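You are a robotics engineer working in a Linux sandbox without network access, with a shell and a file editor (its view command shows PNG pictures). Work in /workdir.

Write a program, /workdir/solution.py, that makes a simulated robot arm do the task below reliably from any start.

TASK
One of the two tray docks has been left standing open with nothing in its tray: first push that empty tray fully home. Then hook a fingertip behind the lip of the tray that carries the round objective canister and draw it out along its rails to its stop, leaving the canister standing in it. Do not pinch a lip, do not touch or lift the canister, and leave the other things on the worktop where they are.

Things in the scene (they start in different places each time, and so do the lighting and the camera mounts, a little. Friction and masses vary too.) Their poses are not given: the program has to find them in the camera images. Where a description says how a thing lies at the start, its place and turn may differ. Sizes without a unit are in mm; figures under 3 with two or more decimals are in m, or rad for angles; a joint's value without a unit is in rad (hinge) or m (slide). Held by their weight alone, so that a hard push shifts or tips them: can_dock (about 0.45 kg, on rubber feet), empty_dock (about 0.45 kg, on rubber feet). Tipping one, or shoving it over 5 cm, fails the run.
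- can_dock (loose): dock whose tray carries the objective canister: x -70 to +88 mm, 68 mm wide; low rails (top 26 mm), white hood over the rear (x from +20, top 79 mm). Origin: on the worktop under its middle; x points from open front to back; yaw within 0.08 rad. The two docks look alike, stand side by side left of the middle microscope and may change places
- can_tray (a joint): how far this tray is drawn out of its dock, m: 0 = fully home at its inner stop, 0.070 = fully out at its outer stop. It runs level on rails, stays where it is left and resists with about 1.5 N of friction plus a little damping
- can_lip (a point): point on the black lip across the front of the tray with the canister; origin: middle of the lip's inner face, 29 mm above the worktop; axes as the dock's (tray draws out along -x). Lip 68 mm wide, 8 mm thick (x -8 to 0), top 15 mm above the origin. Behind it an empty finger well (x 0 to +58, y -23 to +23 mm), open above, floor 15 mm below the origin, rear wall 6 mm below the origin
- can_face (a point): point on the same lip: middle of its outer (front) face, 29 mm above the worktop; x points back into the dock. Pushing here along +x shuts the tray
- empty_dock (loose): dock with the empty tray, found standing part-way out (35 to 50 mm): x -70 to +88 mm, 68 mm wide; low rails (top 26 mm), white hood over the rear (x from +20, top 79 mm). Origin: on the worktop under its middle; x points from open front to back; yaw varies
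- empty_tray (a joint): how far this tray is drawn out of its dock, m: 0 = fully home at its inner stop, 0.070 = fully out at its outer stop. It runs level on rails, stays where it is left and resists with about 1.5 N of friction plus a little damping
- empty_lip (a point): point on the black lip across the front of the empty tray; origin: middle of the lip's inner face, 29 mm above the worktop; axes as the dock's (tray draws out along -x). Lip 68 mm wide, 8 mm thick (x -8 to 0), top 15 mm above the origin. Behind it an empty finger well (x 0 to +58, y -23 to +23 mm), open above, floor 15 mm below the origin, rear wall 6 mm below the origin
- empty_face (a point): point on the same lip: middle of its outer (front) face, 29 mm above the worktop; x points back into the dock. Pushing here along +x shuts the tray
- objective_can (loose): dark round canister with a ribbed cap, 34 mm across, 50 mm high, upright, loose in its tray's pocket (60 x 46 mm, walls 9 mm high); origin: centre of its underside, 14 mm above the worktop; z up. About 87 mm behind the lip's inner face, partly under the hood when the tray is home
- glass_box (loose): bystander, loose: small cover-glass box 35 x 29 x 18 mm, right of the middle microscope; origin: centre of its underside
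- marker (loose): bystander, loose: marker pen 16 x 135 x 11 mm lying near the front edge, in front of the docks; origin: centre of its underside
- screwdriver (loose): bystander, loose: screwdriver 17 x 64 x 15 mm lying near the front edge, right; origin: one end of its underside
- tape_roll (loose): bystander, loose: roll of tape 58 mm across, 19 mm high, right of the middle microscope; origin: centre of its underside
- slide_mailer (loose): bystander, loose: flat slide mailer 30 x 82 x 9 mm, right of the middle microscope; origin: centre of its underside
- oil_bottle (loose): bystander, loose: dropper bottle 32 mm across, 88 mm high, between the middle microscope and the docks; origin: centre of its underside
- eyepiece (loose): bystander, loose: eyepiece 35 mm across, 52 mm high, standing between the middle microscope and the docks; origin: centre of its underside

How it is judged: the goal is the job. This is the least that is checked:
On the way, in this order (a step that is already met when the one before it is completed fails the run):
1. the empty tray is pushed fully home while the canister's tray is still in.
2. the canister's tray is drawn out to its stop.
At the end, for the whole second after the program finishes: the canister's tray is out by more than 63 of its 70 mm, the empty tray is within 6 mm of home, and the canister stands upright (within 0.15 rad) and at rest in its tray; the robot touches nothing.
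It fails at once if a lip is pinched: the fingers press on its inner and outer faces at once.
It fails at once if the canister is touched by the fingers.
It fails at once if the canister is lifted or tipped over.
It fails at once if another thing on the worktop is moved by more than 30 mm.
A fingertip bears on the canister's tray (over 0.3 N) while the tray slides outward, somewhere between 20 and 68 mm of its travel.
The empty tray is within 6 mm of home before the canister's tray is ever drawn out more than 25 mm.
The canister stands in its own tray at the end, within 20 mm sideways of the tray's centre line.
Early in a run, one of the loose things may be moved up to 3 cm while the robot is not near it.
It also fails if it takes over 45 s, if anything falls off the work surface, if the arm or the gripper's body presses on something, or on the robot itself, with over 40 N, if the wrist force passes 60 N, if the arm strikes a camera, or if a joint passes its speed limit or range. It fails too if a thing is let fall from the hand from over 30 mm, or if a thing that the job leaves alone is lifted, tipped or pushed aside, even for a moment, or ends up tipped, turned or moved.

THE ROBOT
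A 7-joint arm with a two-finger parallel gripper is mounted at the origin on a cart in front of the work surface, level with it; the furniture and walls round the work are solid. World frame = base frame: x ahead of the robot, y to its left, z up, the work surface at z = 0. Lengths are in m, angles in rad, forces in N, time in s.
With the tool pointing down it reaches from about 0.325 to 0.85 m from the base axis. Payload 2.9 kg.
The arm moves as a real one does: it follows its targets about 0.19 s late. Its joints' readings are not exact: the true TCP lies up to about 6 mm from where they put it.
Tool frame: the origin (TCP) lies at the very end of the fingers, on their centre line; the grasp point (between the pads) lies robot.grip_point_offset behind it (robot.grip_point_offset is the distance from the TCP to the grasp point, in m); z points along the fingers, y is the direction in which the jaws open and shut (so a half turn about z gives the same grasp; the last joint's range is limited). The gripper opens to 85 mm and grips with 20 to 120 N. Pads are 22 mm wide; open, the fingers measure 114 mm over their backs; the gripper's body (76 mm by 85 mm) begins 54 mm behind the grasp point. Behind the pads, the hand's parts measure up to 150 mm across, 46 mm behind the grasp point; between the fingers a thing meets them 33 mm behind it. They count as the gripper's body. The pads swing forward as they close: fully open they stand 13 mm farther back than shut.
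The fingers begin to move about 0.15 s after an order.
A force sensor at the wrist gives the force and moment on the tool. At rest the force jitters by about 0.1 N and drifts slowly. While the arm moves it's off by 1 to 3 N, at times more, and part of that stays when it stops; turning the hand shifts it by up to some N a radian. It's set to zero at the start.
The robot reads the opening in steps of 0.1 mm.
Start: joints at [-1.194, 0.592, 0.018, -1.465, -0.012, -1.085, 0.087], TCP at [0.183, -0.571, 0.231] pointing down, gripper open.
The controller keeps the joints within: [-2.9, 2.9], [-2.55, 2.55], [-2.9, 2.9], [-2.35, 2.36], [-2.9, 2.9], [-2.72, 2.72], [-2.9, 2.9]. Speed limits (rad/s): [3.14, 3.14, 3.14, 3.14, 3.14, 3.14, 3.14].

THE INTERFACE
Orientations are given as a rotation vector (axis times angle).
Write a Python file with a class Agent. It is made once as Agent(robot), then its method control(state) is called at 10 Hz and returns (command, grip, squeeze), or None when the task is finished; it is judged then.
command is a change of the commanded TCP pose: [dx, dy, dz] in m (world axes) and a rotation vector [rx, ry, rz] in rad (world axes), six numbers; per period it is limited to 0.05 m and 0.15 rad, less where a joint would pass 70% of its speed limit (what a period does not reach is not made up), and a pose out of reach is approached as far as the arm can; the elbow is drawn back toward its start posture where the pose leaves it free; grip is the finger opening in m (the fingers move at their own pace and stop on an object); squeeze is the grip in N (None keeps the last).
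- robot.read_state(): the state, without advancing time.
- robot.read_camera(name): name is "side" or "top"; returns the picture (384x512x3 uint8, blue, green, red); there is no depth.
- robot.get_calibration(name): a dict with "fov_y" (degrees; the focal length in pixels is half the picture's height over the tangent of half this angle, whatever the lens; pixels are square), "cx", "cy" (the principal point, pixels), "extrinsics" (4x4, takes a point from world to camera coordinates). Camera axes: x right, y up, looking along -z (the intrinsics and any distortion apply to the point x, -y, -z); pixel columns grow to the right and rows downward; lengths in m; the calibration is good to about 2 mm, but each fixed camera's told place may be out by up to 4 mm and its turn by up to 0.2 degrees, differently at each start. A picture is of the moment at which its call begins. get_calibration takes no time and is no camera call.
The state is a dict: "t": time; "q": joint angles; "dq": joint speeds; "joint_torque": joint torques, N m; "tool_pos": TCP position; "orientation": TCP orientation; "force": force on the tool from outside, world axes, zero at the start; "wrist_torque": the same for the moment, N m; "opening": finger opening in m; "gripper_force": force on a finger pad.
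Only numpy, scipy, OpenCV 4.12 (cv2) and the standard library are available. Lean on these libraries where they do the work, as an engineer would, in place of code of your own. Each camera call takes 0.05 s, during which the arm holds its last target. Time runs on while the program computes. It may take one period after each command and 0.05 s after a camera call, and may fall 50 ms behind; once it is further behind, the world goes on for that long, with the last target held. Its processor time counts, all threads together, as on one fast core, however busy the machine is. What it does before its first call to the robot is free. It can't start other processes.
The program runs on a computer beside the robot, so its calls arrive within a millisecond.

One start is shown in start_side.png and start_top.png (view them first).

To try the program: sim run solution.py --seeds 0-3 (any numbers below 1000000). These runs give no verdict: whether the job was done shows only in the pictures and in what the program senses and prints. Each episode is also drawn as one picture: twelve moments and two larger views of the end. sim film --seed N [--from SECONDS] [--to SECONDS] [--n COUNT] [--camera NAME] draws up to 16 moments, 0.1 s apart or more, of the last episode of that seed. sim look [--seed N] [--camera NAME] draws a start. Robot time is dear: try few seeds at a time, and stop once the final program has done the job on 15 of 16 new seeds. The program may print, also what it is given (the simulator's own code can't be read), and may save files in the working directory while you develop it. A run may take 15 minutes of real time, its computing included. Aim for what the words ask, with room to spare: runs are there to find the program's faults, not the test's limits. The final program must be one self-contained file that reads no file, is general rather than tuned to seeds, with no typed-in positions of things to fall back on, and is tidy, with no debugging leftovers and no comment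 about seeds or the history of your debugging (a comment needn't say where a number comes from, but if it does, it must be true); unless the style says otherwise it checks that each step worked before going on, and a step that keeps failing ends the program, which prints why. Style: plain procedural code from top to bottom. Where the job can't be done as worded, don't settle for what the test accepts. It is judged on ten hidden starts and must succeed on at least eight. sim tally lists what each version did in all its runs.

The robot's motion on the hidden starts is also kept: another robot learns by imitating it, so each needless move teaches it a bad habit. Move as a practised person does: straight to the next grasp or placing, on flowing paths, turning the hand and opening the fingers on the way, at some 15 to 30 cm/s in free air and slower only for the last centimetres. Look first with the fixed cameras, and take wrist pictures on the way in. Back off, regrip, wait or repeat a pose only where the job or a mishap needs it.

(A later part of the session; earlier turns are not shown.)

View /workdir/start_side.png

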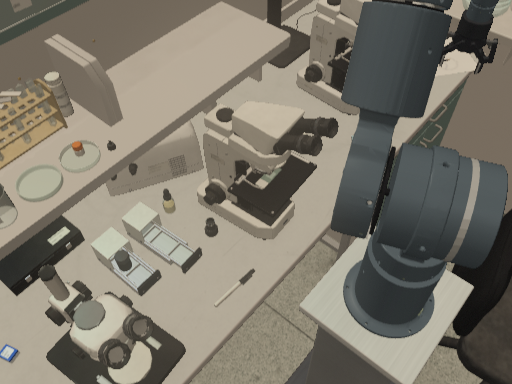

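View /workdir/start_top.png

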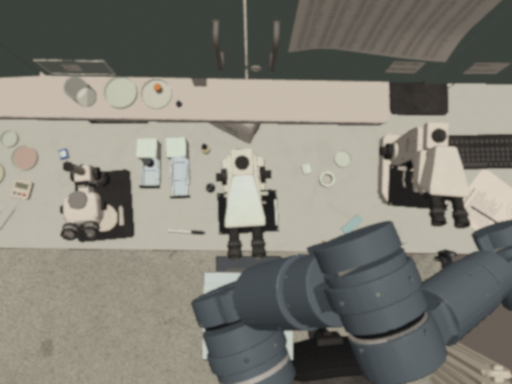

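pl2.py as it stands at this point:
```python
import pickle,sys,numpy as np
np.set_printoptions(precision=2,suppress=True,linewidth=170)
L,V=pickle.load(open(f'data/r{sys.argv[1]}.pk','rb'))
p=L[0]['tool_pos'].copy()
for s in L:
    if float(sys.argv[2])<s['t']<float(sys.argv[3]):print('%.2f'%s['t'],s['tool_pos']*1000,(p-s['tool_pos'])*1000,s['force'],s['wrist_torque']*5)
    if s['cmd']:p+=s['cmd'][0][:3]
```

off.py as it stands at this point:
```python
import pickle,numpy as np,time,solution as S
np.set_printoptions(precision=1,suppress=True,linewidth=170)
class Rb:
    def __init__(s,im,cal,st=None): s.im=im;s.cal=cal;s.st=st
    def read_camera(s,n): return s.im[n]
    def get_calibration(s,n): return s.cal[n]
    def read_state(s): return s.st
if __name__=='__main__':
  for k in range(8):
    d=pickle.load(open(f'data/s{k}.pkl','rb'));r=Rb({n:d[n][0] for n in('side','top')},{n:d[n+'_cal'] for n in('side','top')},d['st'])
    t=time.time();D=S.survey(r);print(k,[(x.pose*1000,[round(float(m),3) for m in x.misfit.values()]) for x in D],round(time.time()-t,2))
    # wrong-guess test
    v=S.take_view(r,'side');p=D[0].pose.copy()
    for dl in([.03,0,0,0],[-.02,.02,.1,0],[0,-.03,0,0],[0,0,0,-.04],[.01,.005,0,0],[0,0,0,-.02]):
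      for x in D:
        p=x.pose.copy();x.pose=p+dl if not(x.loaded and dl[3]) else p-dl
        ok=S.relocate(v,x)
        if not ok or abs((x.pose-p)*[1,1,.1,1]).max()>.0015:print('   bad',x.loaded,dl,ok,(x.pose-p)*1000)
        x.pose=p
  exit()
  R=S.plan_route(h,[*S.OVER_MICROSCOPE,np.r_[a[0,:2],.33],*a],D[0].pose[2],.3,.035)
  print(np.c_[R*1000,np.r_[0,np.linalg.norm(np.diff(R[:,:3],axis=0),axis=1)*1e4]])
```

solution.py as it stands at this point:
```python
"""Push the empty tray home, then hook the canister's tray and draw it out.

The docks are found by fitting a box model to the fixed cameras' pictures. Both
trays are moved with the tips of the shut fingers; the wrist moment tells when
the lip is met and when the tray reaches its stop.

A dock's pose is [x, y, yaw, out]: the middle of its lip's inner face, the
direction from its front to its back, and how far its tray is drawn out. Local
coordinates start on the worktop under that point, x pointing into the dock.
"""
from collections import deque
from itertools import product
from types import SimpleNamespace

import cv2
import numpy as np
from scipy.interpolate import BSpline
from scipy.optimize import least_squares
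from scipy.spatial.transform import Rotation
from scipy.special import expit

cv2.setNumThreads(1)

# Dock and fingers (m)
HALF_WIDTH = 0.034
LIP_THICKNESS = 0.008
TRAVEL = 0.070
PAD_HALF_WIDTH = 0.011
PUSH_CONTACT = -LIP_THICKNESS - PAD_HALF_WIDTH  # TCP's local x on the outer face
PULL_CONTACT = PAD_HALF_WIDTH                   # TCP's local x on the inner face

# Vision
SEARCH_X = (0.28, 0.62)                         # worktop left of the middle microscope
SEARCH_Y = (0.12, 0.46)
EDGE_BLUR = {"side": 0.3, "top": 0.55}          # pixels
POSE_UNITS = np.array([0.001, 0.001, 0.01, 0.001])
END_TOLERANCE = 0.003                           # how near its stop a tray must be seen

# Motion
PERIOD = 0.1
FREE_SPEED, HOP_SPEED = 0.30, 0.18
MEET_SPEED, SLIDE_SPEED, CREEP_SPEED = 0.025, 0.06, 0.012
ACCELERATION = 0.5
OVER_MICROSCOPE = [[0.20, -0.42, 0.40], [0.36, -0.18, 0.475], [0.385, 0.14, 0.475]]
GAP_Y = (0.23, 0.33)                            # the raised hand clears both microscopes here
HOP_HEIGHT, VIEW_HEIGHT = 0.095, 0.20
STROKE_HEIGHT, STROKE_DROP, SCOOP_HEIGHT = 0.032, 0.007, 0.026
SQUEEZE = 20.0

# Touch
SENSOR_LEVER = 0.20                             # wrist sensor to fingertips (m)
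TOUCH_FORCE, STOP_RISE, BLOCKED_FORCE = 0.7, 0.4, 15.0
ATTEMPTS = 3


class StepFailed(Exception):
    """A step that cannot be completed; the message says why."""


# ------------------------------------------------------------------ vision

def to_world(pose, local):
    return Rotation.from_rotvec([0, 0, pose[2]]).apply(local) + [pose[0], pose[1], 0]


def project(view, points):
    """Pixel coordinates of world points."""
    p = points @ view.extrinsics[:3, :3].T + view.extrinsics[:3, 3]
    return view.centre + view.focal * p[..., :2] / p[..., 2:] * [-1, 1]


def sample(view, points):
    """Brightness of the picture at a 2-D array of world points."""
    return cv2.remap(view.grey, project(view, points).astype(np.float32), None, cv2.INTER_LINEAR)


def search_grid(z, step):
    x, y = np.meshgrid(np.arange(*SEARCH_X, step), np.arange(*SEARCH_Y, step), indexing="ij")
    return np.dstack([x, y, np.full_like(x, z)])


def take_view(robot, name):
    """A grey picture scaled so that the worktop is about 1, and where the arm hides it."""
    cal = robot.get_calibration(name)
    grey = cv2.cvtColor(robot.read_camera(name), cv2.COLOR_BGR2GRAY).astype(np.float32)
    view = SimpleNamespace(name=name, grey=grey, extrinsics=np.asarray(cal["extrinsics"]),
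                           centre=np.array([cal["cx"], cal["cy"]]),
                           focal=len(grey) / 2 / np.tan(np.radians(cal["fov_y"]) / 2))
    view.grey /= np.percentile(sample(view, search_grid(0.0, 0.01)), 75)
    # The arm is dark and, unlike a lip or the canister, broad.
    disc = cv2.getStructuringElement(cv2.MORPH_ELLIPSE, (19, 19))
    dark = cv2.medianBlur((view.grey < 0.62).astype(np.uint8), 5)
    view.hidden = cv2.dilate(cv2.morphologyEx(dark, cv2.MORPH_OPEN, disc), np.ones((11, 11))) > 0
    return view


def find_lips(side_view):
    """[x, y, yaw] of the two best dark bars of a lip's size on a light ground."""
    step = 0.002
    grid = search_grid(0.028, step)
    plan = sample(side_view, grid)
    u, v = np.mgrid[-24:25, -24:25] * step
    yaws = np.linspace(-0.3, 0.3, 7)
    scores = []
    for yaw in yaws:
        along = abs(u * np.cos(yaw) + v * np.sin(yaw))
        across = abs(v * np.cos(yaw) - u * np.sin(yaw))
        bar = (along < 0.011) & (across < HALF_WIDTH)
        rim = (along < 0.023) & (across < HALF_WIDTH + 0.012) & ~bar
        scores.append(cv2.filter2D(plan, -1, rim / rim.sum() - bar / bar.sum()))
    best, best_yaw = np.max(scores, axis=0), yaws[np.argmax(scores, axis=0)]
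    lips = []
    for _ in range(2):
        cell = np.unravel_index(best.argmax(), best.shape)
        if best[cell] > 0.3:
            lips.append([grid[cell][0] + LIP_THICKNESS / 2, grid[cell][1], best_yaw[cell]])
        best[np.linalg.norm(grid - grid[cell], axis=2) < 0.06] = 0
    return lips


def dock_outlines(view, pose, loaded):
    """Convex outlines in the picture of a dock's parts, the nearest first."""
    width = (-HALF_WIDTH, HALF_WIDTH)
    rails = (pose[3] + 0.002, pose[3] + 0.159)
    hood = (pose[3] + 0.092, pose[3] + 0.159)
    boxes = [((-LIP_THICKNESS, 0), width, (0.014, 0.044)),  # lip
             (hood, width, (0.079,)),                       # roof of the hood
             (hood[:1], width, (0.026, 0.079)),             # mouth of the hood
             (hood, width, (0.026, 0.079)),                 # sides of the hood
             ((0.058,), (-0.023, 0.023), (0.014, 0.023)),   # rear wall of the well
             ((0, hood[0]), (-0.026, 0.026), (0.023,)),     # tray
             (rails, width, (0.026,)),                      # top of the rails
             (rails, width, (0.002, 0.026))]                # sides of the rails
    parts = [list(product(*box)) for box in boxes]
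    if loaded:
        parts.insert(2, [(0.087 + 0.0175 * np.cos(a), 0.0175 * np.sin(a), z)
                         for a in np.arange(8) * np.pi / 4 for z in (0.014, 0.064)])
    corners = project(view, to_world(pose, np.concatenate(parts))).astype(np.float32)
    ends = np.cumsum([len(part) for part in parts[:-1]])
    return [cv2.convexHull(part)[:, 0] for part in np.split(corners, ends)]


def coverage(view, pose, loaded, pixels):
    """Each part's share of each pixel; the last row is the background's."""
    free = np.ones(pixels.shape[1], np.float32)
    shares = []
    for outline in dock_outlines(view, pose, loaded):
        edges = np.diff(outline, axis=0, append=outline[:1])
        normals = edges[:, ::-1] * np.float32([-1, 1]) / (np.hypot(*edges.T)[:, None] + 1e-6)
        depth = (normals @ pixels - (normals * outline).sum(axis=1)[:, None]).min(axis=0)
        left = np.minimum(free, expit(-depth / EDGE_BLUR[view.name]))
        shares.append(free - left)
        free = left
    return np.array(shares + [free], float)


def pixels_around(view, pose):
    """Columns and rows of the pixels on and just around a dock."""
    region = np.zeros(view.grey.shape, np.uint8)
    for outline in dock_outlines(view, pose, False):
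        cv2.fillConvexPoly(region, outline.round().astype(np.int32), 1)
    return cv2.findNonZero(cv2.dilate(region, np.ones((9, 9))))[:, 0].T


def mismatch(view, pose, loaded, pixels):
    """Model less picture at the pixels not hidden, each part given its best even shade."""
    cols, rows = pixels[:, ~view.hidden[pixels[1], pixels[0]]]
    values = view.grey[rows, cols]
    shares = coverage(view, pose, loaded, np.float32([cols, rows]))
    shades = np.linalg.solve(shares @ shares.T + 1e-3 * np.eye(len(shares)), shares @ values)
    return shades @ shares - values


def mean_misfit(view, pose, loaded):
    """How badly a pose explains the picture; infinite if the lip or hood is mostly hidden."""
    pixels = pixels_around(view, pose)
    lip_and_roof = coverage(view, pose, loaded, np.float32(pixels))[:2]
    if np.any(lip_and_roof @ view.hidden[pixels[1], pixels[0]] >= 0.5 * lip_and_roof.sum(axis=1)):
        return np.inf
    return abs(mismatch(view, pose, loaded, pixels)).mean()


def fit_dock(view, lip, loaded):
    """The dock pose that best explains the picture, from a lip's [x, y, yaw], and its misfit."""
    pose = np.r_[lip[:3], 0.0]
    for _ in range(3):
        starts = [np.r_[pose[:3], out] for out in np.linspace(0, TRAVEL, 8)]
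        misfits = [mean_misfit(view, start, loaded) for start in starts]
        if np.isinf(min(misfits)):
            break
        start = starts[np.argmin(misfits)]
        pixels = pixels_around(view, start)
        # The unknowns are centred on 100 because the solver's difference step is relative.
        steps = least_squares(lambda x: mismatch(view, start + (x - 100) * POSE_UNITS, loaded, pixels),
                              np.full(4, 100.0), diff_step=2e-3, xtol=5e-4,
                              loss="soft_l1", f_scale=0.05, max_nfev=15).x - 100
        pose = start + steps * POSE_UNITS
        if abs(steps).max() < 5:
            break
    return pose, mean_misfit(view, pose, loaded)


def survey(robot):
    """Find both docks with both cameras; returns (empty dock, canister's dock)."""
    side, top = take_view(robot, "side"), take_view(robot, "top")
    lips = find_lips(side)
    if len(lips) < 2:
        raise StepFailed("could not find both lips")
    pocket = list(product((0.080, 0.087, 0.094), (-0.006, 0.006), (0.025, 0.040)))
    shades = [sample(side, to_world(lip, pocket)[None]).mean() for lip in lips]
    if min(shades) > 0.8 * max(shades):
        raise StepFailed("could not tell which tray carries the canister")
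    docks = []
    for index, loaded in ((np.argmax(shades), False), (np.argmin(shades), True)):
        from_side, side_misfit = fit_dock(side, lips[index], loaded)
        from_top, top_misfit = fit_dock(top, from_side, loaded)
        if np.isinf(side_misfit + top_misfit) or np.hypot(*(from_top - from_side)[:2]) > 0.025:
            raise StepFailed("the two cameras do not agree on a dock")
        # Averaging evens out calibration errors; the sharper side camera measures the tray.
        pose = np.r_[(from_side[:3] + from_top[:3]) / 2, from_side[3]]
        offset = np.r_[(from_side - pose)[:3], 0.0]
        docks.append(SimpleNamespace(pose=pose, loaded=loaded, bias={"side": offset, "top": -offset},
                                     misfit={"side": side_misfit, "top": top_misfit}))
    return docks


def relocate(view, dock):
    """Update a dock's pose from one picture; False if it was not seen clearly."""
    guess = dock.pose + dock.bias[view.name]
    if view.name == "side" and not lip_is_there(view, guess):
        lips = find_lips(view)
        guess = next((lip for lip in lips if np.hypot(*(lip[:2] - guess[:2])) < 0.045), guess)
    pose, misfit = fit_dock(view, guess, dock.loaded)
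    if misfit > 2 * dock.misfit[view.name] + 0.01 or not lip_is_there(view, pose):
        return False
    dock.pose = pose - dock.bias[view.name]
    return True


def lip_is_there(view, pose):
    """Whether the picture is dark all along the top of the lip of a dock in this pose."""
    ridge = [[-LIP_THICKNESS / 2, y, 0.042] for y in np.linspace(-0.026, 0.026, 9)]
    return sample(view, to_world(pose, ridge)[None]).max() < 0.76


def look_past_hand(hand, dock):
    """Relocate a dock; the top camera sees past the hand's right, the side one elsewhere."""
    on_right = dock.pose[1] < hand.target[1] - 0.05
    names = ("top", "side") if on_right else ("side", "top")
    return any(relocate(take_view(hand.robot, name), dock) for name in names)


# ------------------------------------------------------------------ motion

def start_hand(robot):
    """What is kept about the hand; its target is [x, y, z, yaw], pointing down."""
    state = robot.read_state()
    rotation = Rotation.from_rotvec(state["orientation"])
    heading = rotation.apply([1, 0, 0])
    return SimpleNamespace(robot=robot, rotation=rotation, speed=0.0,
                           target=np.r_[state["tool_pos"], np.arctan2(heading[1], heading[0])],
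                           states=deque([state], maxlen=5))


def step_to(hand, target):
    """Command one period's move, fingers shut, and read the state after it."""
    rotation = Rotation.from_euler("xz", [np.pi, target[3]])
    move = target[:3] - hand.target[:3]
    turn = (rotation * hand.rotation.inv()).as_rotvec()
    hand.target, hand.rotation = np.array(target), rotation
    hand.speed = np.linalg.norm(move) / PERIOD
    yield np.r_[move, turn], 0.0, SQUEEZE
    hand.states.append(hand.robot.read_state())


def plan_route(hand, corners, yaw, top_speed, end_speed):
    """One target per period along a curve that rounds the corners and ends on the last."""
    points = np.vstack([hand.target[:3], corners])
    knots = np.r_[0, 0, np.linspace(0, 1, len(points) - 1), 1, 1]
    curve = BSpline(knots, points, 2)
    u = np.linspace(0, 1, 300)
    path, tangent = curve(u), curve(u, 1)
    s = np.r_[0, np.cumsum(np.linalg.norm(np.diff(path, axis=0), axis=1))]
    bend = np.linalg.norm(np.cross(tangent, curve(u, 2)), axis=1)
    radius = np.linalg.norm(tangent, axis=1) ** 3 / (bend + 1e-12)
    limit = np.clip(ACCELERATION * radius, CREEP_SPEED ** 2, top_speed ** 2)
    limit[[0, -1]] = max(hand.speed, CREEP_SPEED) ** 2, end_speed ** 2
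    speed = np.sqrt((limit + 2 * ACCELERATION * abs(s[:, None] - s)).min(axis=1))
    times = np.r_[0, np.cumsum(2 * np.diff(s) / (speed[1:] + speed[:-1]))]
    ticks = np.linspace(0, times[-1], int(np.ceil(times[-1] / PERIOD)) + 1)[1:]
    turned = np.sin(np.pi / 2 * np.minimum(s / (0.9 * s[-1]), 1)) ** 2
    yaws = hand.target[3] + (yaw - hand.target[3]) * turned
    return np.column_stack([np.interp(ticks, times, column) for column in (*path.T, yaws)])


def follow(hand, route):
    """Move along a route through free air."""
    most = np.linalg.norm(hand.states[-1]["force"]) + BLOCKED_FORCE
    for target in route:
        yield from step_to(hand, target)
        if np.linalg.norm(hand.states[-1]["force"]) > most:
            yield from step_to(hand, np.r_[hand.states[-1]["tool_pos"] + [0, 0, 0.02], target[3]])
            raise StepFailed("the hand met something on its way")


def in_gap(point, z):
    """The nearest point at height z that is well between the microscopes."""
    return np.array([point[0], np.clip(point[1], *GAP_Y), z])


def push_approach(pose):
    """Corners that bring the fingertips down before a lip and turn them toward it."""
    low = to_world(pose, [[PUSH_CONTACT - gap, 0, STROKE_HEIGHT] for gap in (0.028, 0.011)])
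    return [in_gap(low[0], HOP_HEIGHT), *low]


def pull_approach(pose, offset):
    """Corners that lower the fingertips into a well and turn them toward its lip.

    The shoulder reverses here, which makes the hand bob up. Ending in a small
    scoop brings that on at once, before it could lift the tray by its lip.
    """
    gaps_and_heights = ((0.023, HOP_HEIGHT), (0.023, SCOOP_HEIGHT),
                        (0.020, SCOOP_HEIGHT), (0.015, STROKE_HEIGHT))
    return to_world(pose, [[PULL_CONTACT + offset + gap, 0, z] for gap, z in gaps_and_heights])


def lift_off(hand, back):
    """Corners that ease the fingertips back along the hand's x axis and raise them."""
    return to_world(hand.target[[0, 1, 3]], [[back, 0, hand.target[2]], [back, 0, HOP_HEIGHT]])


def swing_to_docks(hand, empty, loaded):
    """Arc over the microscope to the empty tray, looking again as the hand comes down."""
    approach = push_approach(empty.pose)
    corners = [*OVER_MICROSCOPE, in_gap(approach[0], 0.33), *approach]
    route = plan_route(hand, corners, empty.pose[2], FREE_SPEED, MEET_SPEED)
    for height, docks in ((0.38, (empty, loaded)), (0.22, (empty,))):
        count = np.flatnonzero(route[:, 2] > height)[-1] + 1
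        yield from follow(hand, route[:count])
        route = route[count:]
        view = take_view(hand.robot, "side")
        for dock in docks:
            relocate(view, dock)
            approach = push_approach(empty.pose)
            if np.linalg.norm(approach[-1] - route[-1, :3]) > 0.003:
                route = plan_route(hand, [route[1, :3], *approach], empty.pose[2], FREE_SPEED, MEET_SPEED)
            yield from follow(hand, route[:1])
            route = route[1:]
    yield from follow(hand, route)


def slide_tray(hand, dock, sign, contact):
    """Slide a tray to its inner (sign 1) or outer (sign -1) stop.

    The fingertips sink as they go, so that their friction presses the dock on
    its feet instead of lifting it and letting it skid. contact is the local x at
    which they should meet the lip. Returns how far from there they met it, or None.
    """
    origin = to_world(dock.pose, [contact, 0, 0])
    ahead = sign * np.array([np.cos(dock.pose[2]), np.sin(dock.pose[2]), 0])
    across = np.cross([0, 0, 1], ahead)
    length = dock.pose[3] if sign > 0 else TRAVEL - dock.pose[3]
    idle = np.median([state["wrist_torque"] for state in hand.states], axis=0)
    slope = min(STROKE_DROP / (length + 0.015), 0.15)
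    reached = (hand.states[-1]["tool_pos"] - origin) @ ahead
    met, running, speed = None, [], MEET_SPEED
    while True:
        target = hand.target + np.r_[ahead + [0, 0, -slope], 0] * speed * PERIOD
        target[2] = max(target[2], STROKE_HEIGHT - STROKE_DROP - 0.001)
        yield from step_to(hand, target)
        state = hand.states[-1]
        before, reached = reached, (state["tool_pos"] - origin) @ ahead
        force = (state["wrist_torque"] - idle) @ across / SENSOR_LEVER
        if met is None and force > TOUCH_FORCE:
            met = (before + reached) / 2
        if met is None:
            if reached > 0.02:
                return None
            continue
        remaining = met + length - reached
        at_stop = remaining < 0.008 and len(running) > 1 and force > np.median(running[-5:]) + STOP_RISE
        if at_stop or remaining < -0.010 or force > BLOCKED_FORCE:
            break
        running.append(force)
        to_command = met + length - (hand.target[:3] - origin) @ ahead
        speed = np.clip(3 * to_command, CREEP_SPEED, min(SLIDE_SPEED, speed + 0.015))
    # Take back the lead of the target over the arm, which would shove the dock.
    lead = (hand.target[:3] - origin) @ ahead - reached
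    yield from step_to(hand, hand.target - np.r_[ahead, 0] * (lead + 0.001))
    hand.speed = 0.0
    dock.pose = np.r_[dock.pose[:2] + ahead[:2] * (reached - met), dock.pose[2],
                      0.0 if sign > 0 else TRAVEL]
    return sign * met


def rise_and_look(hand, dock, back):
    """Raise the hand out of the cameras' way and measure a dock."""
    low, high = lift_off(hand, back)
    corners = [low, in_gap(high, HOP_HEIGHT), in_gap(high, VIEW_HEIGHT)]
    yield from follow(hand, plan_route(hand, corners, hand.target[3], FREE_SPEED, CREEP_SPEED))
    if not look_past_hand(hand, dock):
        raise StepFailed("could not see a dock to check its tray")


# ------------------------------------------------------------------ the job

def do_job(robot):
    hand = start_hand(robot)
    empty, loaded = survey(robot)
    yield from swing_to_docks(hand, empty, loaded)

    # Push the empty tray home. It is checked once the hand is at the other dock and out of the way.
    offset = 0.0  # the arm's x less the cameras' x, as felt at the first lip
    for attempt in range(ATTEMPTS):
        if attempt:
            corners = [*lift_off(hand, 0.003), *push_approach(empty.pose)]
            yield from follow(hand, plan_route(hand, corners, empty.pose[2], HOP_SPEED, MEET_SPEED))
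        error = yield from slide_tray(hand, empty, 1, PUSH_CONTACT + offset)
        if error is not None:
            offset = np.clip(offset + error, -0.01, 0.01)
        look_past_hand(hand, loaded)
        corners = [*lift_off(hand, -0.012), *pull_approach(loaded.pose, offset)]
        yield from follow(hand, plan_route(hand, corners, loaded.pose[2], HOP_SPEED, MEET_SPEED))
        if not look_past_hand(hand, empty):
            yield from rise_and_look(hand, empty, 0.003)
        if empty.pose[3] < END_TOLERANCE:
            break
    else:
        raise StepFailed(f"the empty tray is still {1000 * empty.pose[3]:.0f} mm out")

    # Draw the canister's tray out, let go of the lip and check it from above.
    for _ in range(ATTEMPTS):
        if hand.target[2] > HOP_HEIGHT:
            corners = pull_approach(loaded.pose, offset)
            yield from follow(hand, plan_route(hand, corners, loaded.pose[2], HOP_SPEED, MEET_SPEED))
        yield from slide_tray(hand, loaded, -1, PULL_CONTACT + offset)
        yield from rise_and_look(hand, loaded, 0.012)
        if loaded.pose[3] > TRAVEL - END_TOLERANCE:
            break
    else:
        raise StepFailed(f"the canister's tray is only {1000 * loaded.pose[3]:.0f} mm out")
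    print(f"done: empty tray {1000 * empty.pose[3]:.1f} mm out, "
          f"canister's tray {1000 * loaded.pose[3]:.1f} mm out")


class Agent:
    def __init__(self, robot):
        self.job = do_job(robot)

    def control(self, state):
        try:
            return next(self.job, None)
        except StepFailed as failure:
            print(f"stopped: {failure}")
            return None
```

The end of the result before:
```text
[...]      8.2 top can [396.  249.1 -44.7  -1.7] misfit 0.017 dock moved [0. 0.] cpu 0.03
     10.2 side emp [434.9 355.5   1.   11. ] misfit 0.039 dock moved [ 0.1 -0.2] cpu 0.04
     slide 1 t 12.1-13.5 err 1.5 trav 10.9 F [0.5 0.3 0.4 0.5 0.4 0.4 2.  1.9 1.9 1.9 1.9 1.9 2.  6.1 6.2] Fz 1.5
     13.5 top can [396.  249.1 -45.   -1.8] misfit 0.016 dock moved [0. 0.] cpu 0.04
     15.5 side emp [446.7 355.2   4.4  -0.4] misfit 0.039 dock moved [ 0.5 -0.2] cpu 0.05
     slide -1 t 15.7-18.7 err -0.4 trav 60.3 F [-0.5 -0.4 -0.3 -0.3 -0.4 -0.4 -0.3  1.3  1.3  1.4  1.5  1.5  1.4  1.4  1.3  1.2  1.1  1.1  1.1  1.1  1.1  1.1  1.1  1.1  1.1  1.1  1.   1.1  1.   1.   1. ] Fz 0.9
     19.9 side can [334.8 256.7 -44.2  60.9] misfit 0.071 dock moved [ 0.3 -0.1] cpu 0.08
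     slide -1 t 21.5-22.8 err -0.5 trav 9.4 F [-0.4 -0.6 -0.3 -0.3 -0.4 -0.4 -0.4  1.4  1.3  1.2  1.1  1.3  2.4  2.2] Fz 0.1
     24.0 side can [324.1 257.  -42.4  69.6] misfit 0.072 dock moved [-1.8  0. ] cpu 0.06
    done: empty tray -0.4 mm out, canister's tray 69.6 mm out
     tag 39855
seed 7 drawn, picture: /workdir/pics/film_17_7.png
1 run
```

```bash
cd /workdir; cp dbg.py dbg2.py; cat >> dbg2.py <<'E'
def survey(r):
    e,c=_sv(r);e.pose=e.pose+[.022,-.02,.05,0];c.pose=c.pose+[-.015,.026,0,0];return e,c
E
sim run dbg2.py --seeds 8; python pl2.py $(ls -t data | head -1 | tr -dc 0-9) 3 6; cat solution.py | awk 'length>105'
```

```text
seed 8: ran (15.06 s, 0.21 s of it while the program computed)
  peaks (forces smoothed over 0.04 s; joint_speed as a share of its limit): {'wrist_N': 4.01, 'joint_speed': 0.26}
  printed:
     0.0 side emp [ 356.6  266.3 -399.6   45.2] misfit 0.047 dock moved [0. 0.] cpu 0.13
     0.1 top emp [ 355.7  265.6 -397.1   42.6] misfit 0.016 dock moved [0. 0.] cpu 0.03
     0.0 side can [470.5 340.   42.9   0.2] misfit 0.041 dock moved [0. 0.] cpu 0.08
     0.1 top can [469.9 339.9  45.   -0.9] misfit 0.020 dock moved [0. 0.] cpu 0.03
     3.6 side emp [ 356.6  266.3 -399.5   45.2] misfit 0.046 dock moved [ 0. -0.] cpu 0.12
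     3.6 side can [470.5 340.   42.9   0.2] misfit 0.040 dock moved [-0. -0.] cpu 0.12
     4.4 side emp [ 356.6  266.4 -399.5   45.2] misfit 0.044 dock moved [0. 0.] cpu 0.07
     slide 1 t 5.5-7.4 err -2.7 trav 44.7 F [ 0.1  0.1 -0.  -0.   0.   1.9  1.7  1.8  1.9  1.9  1.8  1.7  1.6  1.6  1.6  1.6  1.5  1.5  3.   2.8] Fz 1.4
     7.4 side can [470.4 340.   42.9   0.2] misfit 0.038 dock moved [-0. -0.] cpu 0.06
     9.8 top emp [ 398.7  246.  -383.6   -0.5] misfit 0.015 dock moved [ 3.6 -2. ] cpu 0.06
     slide -1 t 9.9-12.5 err 2.1 trav 72.7 F [ 0.1 -0.  -0.   0.  -0.  -0.   1.4  1.8  1.8  1.9  1.9  1.8  1.8  1.8  1.7  1.8  1.8  1.6  1.5  1.5  1.5  1.5  1.5  1.5  1.5  2.2  2.1] Fz 0.7
     13.7 side can [398.9 336.3  45.4  69.7] misfit 0.063 dock moved [-2.1 -0.3] cpu 0.05
    done: empty tray -0.5 mm out, canister's tray 69.7 mm out
     tag 35660
seed 8 drawn, picture: /workdir/pics/film_18_8.png
1 run
3.03 [371.74   3.99 479.58] [  4.77  57.16 -10.17] [ 2.34 -1.29  0.48] [ 0.12  0.01 -0.26]
3.13 [371.2   32.75 477.52] [  5.25  57.42 -13.66] [ 3.38 -1.31 -0.09] [ 0.07 -0.07 -0.21]
3.23 [369.77  61.08 475.11] [  5.52  57.46 -19.35] [ 3.55 -0.79 -0.4 ] [ 0.    0.12 -0.28]
3.33 [369.83  90.07 471.22] [  2.91  55.67 -26.64] [ 4.66 -0.92  0.59] [ 0.07  0.04 -0.25]
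3.43 [368.41 118.46 462.67] [  0.2   52.21 -32.67] [ 3.35 -0.36  0.88] [ 0.11 -0.06 -0.31]
3.53 [365.48 145.81 450.28] [ -2.44  45.68 -37.51] [ 4.2   0.19 -0.43] [ 0.11 -0.05 -0.3 ]
3.63 [361.22 169.82 434.99] [ -5.05  39.15 -42.51] [ 4.27 -0.33  1.22] [ 0.14  0.05 -0.34]
3.78 [353.39 196.35 409.94] [ -2.73  25.09 -43.08] [ 5.05 -0.6   0.26] [ 0.27  0.23 -0.31]
3.96 [346.82 214.65 382.72] [ -1.09  16.93 -43.22] [ 5.16 -1.2  -0.04] [-0.28  0.07 -0.34]
4.06 [344.61 224.32 366.88] [ -3.38  15.75 -55.38] [4.63 0.26 0.81] [ 0.16  0.11 -0.34]
4.16 [341.48 232.66 342.9 ] [ -4.43  14.75 -59.77] [ 4.72 -0.92  0.08] [ 0.    0.05 -0.33]
4.26 [337.83 240.42 315.55] [ -4.72  13.47 -61.03] [ 4.94 -1.02 -0.67] [-0.02  0.05 -0.36]
4.36 [334.54 247.77 287.32] [ -5.19  11.94 -61.57] [ 4.73 -0.59 -0.57] [ 0.    0.1  -0.36]
4.51 [329.06 255.86 247.32] [ -3.33   9.22 -50.46] [ 4.81 -1.53 -0.66] [-0.09  0.18 -0.29]
4.61 [327.85 261.35 226.48] [ -5.6    8.9  -58.56] [ 4.89 -0.54  1.68] [ 0.03  0.09 -0.37]
4.71 [326.11 266.94 200.79] [ -7.16   8.2  -61.87] [ 4.92 -0.67  0.02] [-0.01  0.07 -0.39]
4.81 [323.37 272.09 172.22] [ -7.41   7.49 -62.21] [ 5.37 -0.56 -0.34] [ 0.    0.08 -0.36]
4.91 [320.67 277.28 143.12] [ -6.89   5.52 -58.6 ] [ 5.5  -0.49  0.4 ] [ 0.    0.04 -0.4 ]
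5.01 [317.92 281.6  115.17] [ -5.08   2.6  -51.49] [ 4.6  -1.   -0.67] [ 0.1   0.19 -0.36]
5.11 [315.74 284.48  90.42] [ -1.54  -0.86 -42.7 ] [ 4.31 -0.22 -0.89] [ 0.13  0.14 -0.35]
5.21 [314.95 285.43  70.15] [  3.23  -3.48 -32.68] [ 5.16 -0.44 -0.48] [ 0.26 -0.03 -0.36]
5.31 [314.4  282.19  54.46] [  9.67  -2.71 -21.72] [ 4.66 -0.25 -0.64] [ 0.11  0.07 -0.33]
5.41 [316.83 277.89  44.26] [ 11.69  -0.29 -12.26] [ 4.52 -1.82 -0.65] [-0.27  0.32 -0.38]
5.51 [322.55 279.33  38.67] [ 8.27 -2.69 -6.96] [ 5.29 -0.54 -0.39] [ 0.11  0.02 -0.34]
5.61 [325.67 279.55  35.67] [ 7.46 -3.89 -4.25] [ 5.1  -0.82 -0.27] [ 0.1   0.07 -0.35]
5.71 [328.89 277.89  34.15] [ 6.54 -3.2  -3.02] [ 5.16 -0.99 -0.38] [-0.06  0.02 -0.38]
5.81 [332.14 276.64  33.12] [ 5.59 -2.91 -2.29] [ 5.57 -0.6   0.24] [-0.01 -0.02 -0.34]
5.91 [335.25 275.77  32.25] [ 4.79 -3.02 -1.7 ] [ 5.   -0.82 -0.02] [ 0.01  0.01 -0.39]
                route = plan_route(hand, [route[1, :3], *approach], empty.pose[2], FREE_SPEED, MEET_SPEED)
```

```bash
cd /workdir; sim look --seed 8 --camera top; time sim look --seed 9 --camera side; ls pics
```

```text
picture: /workdir/pics/look_2.png
picture: /workdir/pics/look_3.png
film_12_2.png
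film_12_3.png
film_12_4.png
film_13_2.png
film_16_4.png
film_16_5.png
film_16_6.png
film_17_7.png
film_18_8.png
film_9_2.png
look_2.png
look_3.png
part_0_4.png

real	0m3.953s
user	0m0.029s
sys	0m0.004s
```

```bash
cd /workdir; mkdir -p looks; for s in $(seq 100 159); do f=$(sim look --seed $s --camera side | awk '{print $2}'); cp $f looks/$s.png; done; python - <<'E'
import cv2,numpy as np,glob
I=[cv2.imread(f) for f in sorted(glob.glob('looks/*.png'))];print(len(I),I[0].shape)
k=I[0].shape[1]/512
T=[cv2.resize(i[int(170*k):int(340*k),int(65*k):int(245*k)],(180,170),interpolation=cv2.INTER_AREA) for i in I]
cv2.imwrite('a.png',np.vstack([np.hstack(T[i:i+10]) for i in range(0,60,10)]))
E
```

View /workdir/a.png

```text
60 (384, 512, 3)
```

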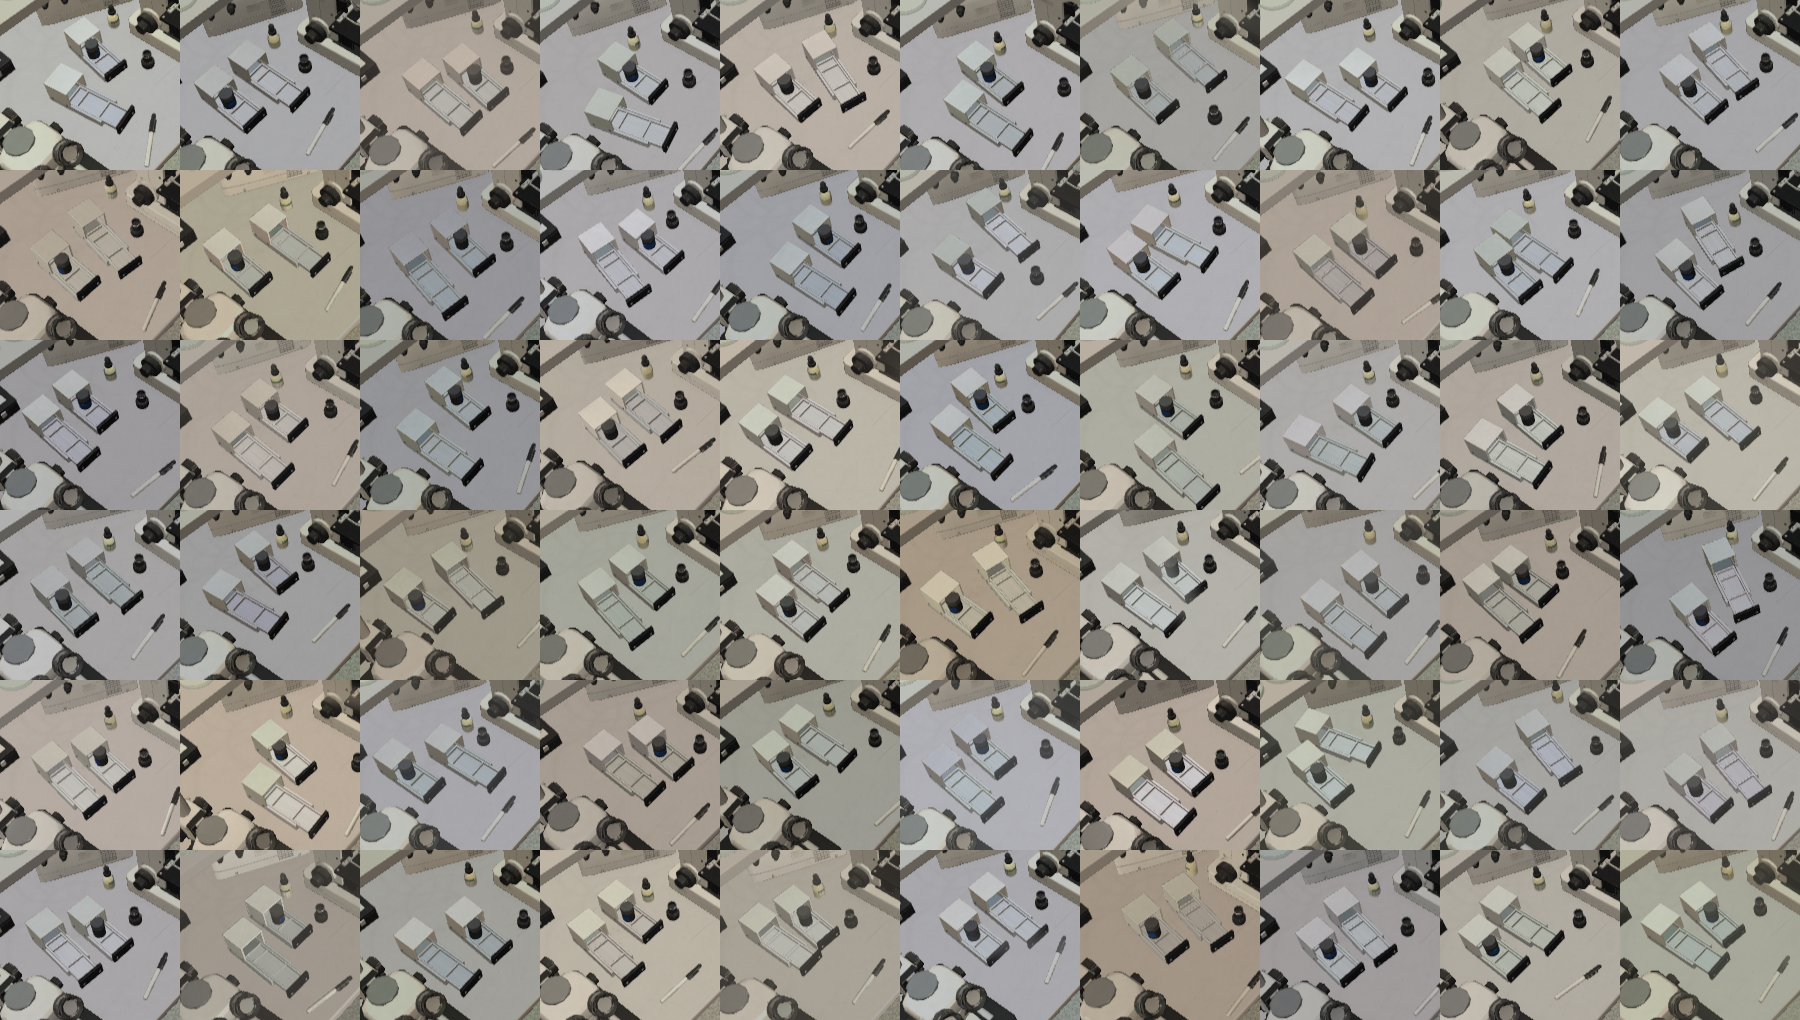

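```bash
cd /workdir; sed -i 's/yaws = np.linspace(-0.3, 0.3, 7)/yaws = np.linspace(-0.7, 0.7, 15)/; s/SEARCH_X = (0.28, 0.62) /SEARCH_X = (0.26, 0.60) /' solution.py
cat > off4.py <<'E'
from off import *
import cv2,glob
d=pickle.load(open('data/s1.pkl','rb'));ref=d['side'][0];cal=d['side_cal']
sift=cv2.SIFT_create();m=np.full((384,512),255,'u1');m[190:330,80:230]=0;m[:,330:]=0
g=lambda i:cv2.equalizeHist(cv2.cvtColor(i,6))
k0,d0=sift.detectAndCompute(g(ref),m);T=[];ALL=[]
for f in sorted(glob.glob('looks/*.png')):
    im=cv2.imread(f);k1,d1=sift.detectAndCompute(g(im),None)
    M=[a for a,b in cv2.BFMatcher().knnMatch(d0,d1,2) if a.distance<.75*b.distance]
    A,_=cv2.estimateAffinePartial2D(np.float32([k1[a.trainIdx].pt for a in M]),np.float32([k0[a.queryIdx].pt for a in M]))
    im=cv2.warpAffine(im,A,(512,384),flags=cv2.INTER_CUBIC,borderMode=cv2.BORDER_REPLICATE)
    v=S.take_view(Rb({'side':im},{'side':cal}),'side');lips=S.find_lips(v)
    pocket=list(S.product((0.080, 0.087, 0.094), (-0.006, 0.006), (0.025, 0.040)))
    sh=[S.sample(v,S.to_world(l,pocket)[None]).mean() for l in lips]
    e,me=S.fit_dock(v,lips[np.argmax(sh)],False);c,mc=S.fit_dock(v,lips[np.argmin(sh)],True)
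    print(f[6:9],e*1000,'%.3f'%me,c*1000,'%.3f'%mc,'%.2f'%(min(sh)/max(sh)),S.lip_is_there(v,e),S.lip_is_there(v,c))
    ALL.append(np.r_[e,c])
    X=S.search_grid(.03,.002);X[...,0]-=.02;X=X[::-1,::-1];P=cv2.remap(im,S.project(v,X).astype('f4'),None,1)
    px=lambda p:(int((X[0,0,1]-p[1])/.002),int((X[0,0,0]-p[0])/.002))
    a=S.push_approach(e);path=[*a,S.to_world(e,[S.PUSH_CONTACT+e[3],0,0])]
    for p,q in zip(path,path[1:]):cv2.line(P,px(p),px(q),(0,0,255),1)
    cv2.circle(P,px(a[1]),9,(0,0,255));cv2.line(P,px(S.to_world(c,[.034,0,0])),px(S.to_world(c,[-.078,0,0])),(0,160,0),1)
    cv2.putText(P,f[6:9],(2,12),0,.4,(255,0,0));T.append(P)
cv2.imwrite('a.png',np.vstack([np.hstack(T[i:i+10]) for i in range(0,60,10)]))
print(np.min(ALL,0)*1000,np.max(ALL,0)*1000)
E
OMP_NUM_THREADS=1 python off4.py
```

View /workdir/a.png

```text
100 [360.9 309.3 210.3  43.2] 0.040 [477.5 228.  -71.5  -0.3] 0.054 0.24 True True
101 [415.6 239.2  46.9  40.8] 0.049 [460.1 347.8  21.8  -0.1] 0.053 0.24 True True
102 [401.7 332.9  17.6  38.2] 0.037 [399.4 244.8 -39.1   0.1] 0.038 0.43 True True
103 [330.6 312.3 298.9  36.4] 0.040 [436.  239.3  64.7  -0.3] 0.047 0.20 True True
104 [ 395.   264.6 -284.6   40.4] 0.047 [462.4 348.4 -55.3   0.8] 0.049 0.22 True True
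105 [347.4 323.4 112.1  42.5] 0.053 [458.2 244.4  -0.3  -0.4] 0.049 0.23 True True
106 [425.1 200.3 -50.2  41. ] 0.030 [451.6 338.8  -1.8  -0.6] 0.034 0.34 True True
107 [437.4 346.2 105.4  40.7] 0.039 [399.8 248.1  41.   -0.1] 0.043 0.20 True True
108 [402.5 331.3  12.7  38.7] 0.052 [455.5 243.9 -23.   -0.5] 0.050 0.21 True True
109 [ 417.9  236.3 -137.6   36.9] 0.046 [429.3 328.  -20.1  -0.9] 0.049 0.20 True True
110 [ 393.9  243.7 -115.5   46.8] 0.031 [426.7 348.5   2.1  65.7] 0.031 0.28 True True
111 [389.9 235.3  60.   43.6] 0.037 [457.9 367.4  25.5  -0.9] 0.039 0.33 True True
112 [ 378.2  359.7 -108.1   47.6] 0.031 [408.3 236.6 -80.7  -0.4] 0.042 0.22 True True
113 [ 402.6  365.9 -124.2   46.6] 0.034 [406.3 246.5  18.2  -0.4] 0.041 0.21 True True
114 [343.6 334.3  98.3  36.1] 0.038 [420.1 235.1  34.8  -0.4] 0.045 0.36 True True
115 [ 426.8  206.8 -125.    47.7] 0.057 [429.5 332.1  57.1   0.2] 0.039 0.37 True True
116 [403.  236.  198.6  44.1] 0.046 [422.7 347.2  72.4  -0.7] 0.064 0.23 True True
117 [400.5 339.6 -24.9  39.1] 0.031 [423.2 236.3 -21.9  -1.9] 0.039 0.41 True True
118 [396.  262.8  79.8  46.1] 0.062 [411.7 355.4 -51.3  70. ] 0.077 0.19 True True
119 [ 422.8  264.1 -265.1   37.9] 0.043 [399.  353.2 -49.9  -0.7] 0.047 0.18 True True
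120 [435.8 366.8  16.9  36.5] 0.054 [478.8 266.1  18.7   0.1] 0.052 0.19 True True
121 [383.6 357.1   7.8  39.6] 0.034 [444.3 246.1  16.6  -0.6] 0.042 0.29 True True
122 [376.2 352.2  55.9  44.7] 0.035 [465.3 233.5 -41.2   0.2] 0.048 0.16 True True
123 [409.7 247.8 -13.   39.4] 0.035 [427.8 352.  -48.1   0.3] 0.039 0.21 True True
124 [420.  255.3  78.3  46.2] 0.040 [453.8 363.6  47.4   0.3] 0.050 0.25 True True
125 [388.1 348.   61.   34.6] 0.043 [474.4 258.7 -49.   -0.8] 0.045 0.21 True True
126 [289.  350.9  15.9  46.7] 0.043 [451.3 249.   79.1  -0. ] 0.040 0.26 True True
127 [401.3 341.4 252.2  41.5] 0.034 [414.5 238.2  67.   -0.9] 0.039 0.26 True True
128 [379.7 349.5 180.   34.9] 0.044 [432.2 261.2  -8.8  -1.3] 0.047 0.23 True True
129 [402.1 254.7 -20.2  41.1] 0.034 [476.7 361.1  66.3   0.8] 0.041 0.38 True True
130 [407.8 249.9  -3.2  40. ] 0.042 [439.5 365.3 -15.3  -1.2] 0.046 0.28 True True
131 [402.4 328.5 166.9  37.7] 0.039 [473.  229.8 -46.    0.4] 0.045 0.19 True True
132 [ 402.5  267.3 -106.6   38.8] 0.045 [466.  368.3  70.3   0.1] 0.049 0.34 True True
133 [374.2 351.1 -69.1  37.6] 0.046 [413.6 241.4  13.7  -1.3] 0.045 0.26 True True
134 [440.3 254.8  31.2  41.5] 0.043 [425.6 351.2  40.6  67.1] 0.078 0.26 True True
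135 [ 389.2  248.2 -165.7   44.4] 0.040 [453.3 351.3  83.2  -0.2] 0.034 0.24 True True
136 [412.  354.9 121.7  38.6] 0.049 [441.7 259.1 -18.8  -0.8] 0.044 0.42 True True
137 [344.4 357.1  98.3  39.1] 0.034 [381.1 251.7  21.3  -0.6] 0.032 0.43 True True
138 [432.5 349.3   2.3  47.1] 0.057 [474.  254.1  71.4  -0.4] 0.053 0.19 True True
139 [ 406.7  262.7 -365.5   49.2] 0.046 [388.3 354.3 -96.6  66.7] 0.056 0.22 True True
140 [421.9 358.1 -53.2  38.8] 0.035 [420.4 260.8 -52.8   1. ] 0.039 0.21 True True
141 [315.  340.1  88.3  38.5] 0.048 [433.6 259.6 -48.9   0.9] 0.053 0.20 True True
142 [371.  236.   94.6  35.9] 0.037 [468.5 352.9  82.7  -0.3] 0.031 0.36 True True
143 [396.4 325.4  76.1  42.2] 0.035 [394.  231.3  25.4  -0.1] 0.052 0.27 True True
144 [433.5 245.6  57.5  37.8] 0.044 [457.3 360.6 -94.3  68.4] 0.061 0.22 True True
145 [398.2 354.4   4.8  38.3] 0.033 [456.8 254.5 -39.4  -0.1] 0.032 0.40 True True
146 [376.5 358.7  47.9  44.9] 0.051 [413.5 263.7 -25.9   0.4] 0.067 0.22 True True
147 [493.6 238.7 328.9  49.4] 0.059 [459.1 371.7   9.    0.7] 0.070 0.42 True True
148 [ 398.8  260.  -197.4   37.3] 0.038 [416.  364.1  27.5  -0.6] 0.035 0.34 True True
149 [ 352.4  257.8 -136.    47.8] 0.034 [389.8 346.1  37.5  -0.8] 0.034 0.40 True True
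150 [419.8 362.2 -55.8  44.4] 0.038 [411.2 261.5 -20.7  -0. ] 0.038 0.22 True True
151 [343.1 337.   28.7  47.3] 0.039 [427.2 236.1  31.   -1.6] 0.040 0.44 True True
152 [366.5 357.6  98.2  47.7] 0.034 [371.9 251.   10.2  -0.3] 0.042 0.25 True True
153 [406.1 357.3  11.4  36.2] 0.037 [461.2 245.   56.1  -0.8] 0.044 0.26 True True
154 [435.2 328.9  71.2  38.7] 0.056 [450.4 253.3 -43.2  -0.2] 0.048 0.40 True True
155 [389.7 238.3  -9.7  48.8] 0.038 [429.5 335.9  28.9  -0.1] 0.040 0.31 True True
156 [ 384.1  225.  -142.4   41.8] 0.029 [445.5 318.  -34.8  -0.4] 0.033 0.33 True True
157 [ 415.1  273.5 -123.8   47.5] 0.036 [438.6 361.5 -48.3   0.4] 0.045 0.21 True True
158 [436.  251.1  83.7  46.7] 0.041 [452.9 356.   22.7   0.6] 0.061 0.22 True True
159 [410.6 334.8 131.2  48.6] 0.034 [443.5 254.6 -31.2  -0.8] 0.038 0.42 True True
[ 289.   200.3 -365.5   34.6  371.9  228.   -96.6   -1.9] [493.6 366.8 328.9  49.4 478.8 371.7  83.2  70. ]
```

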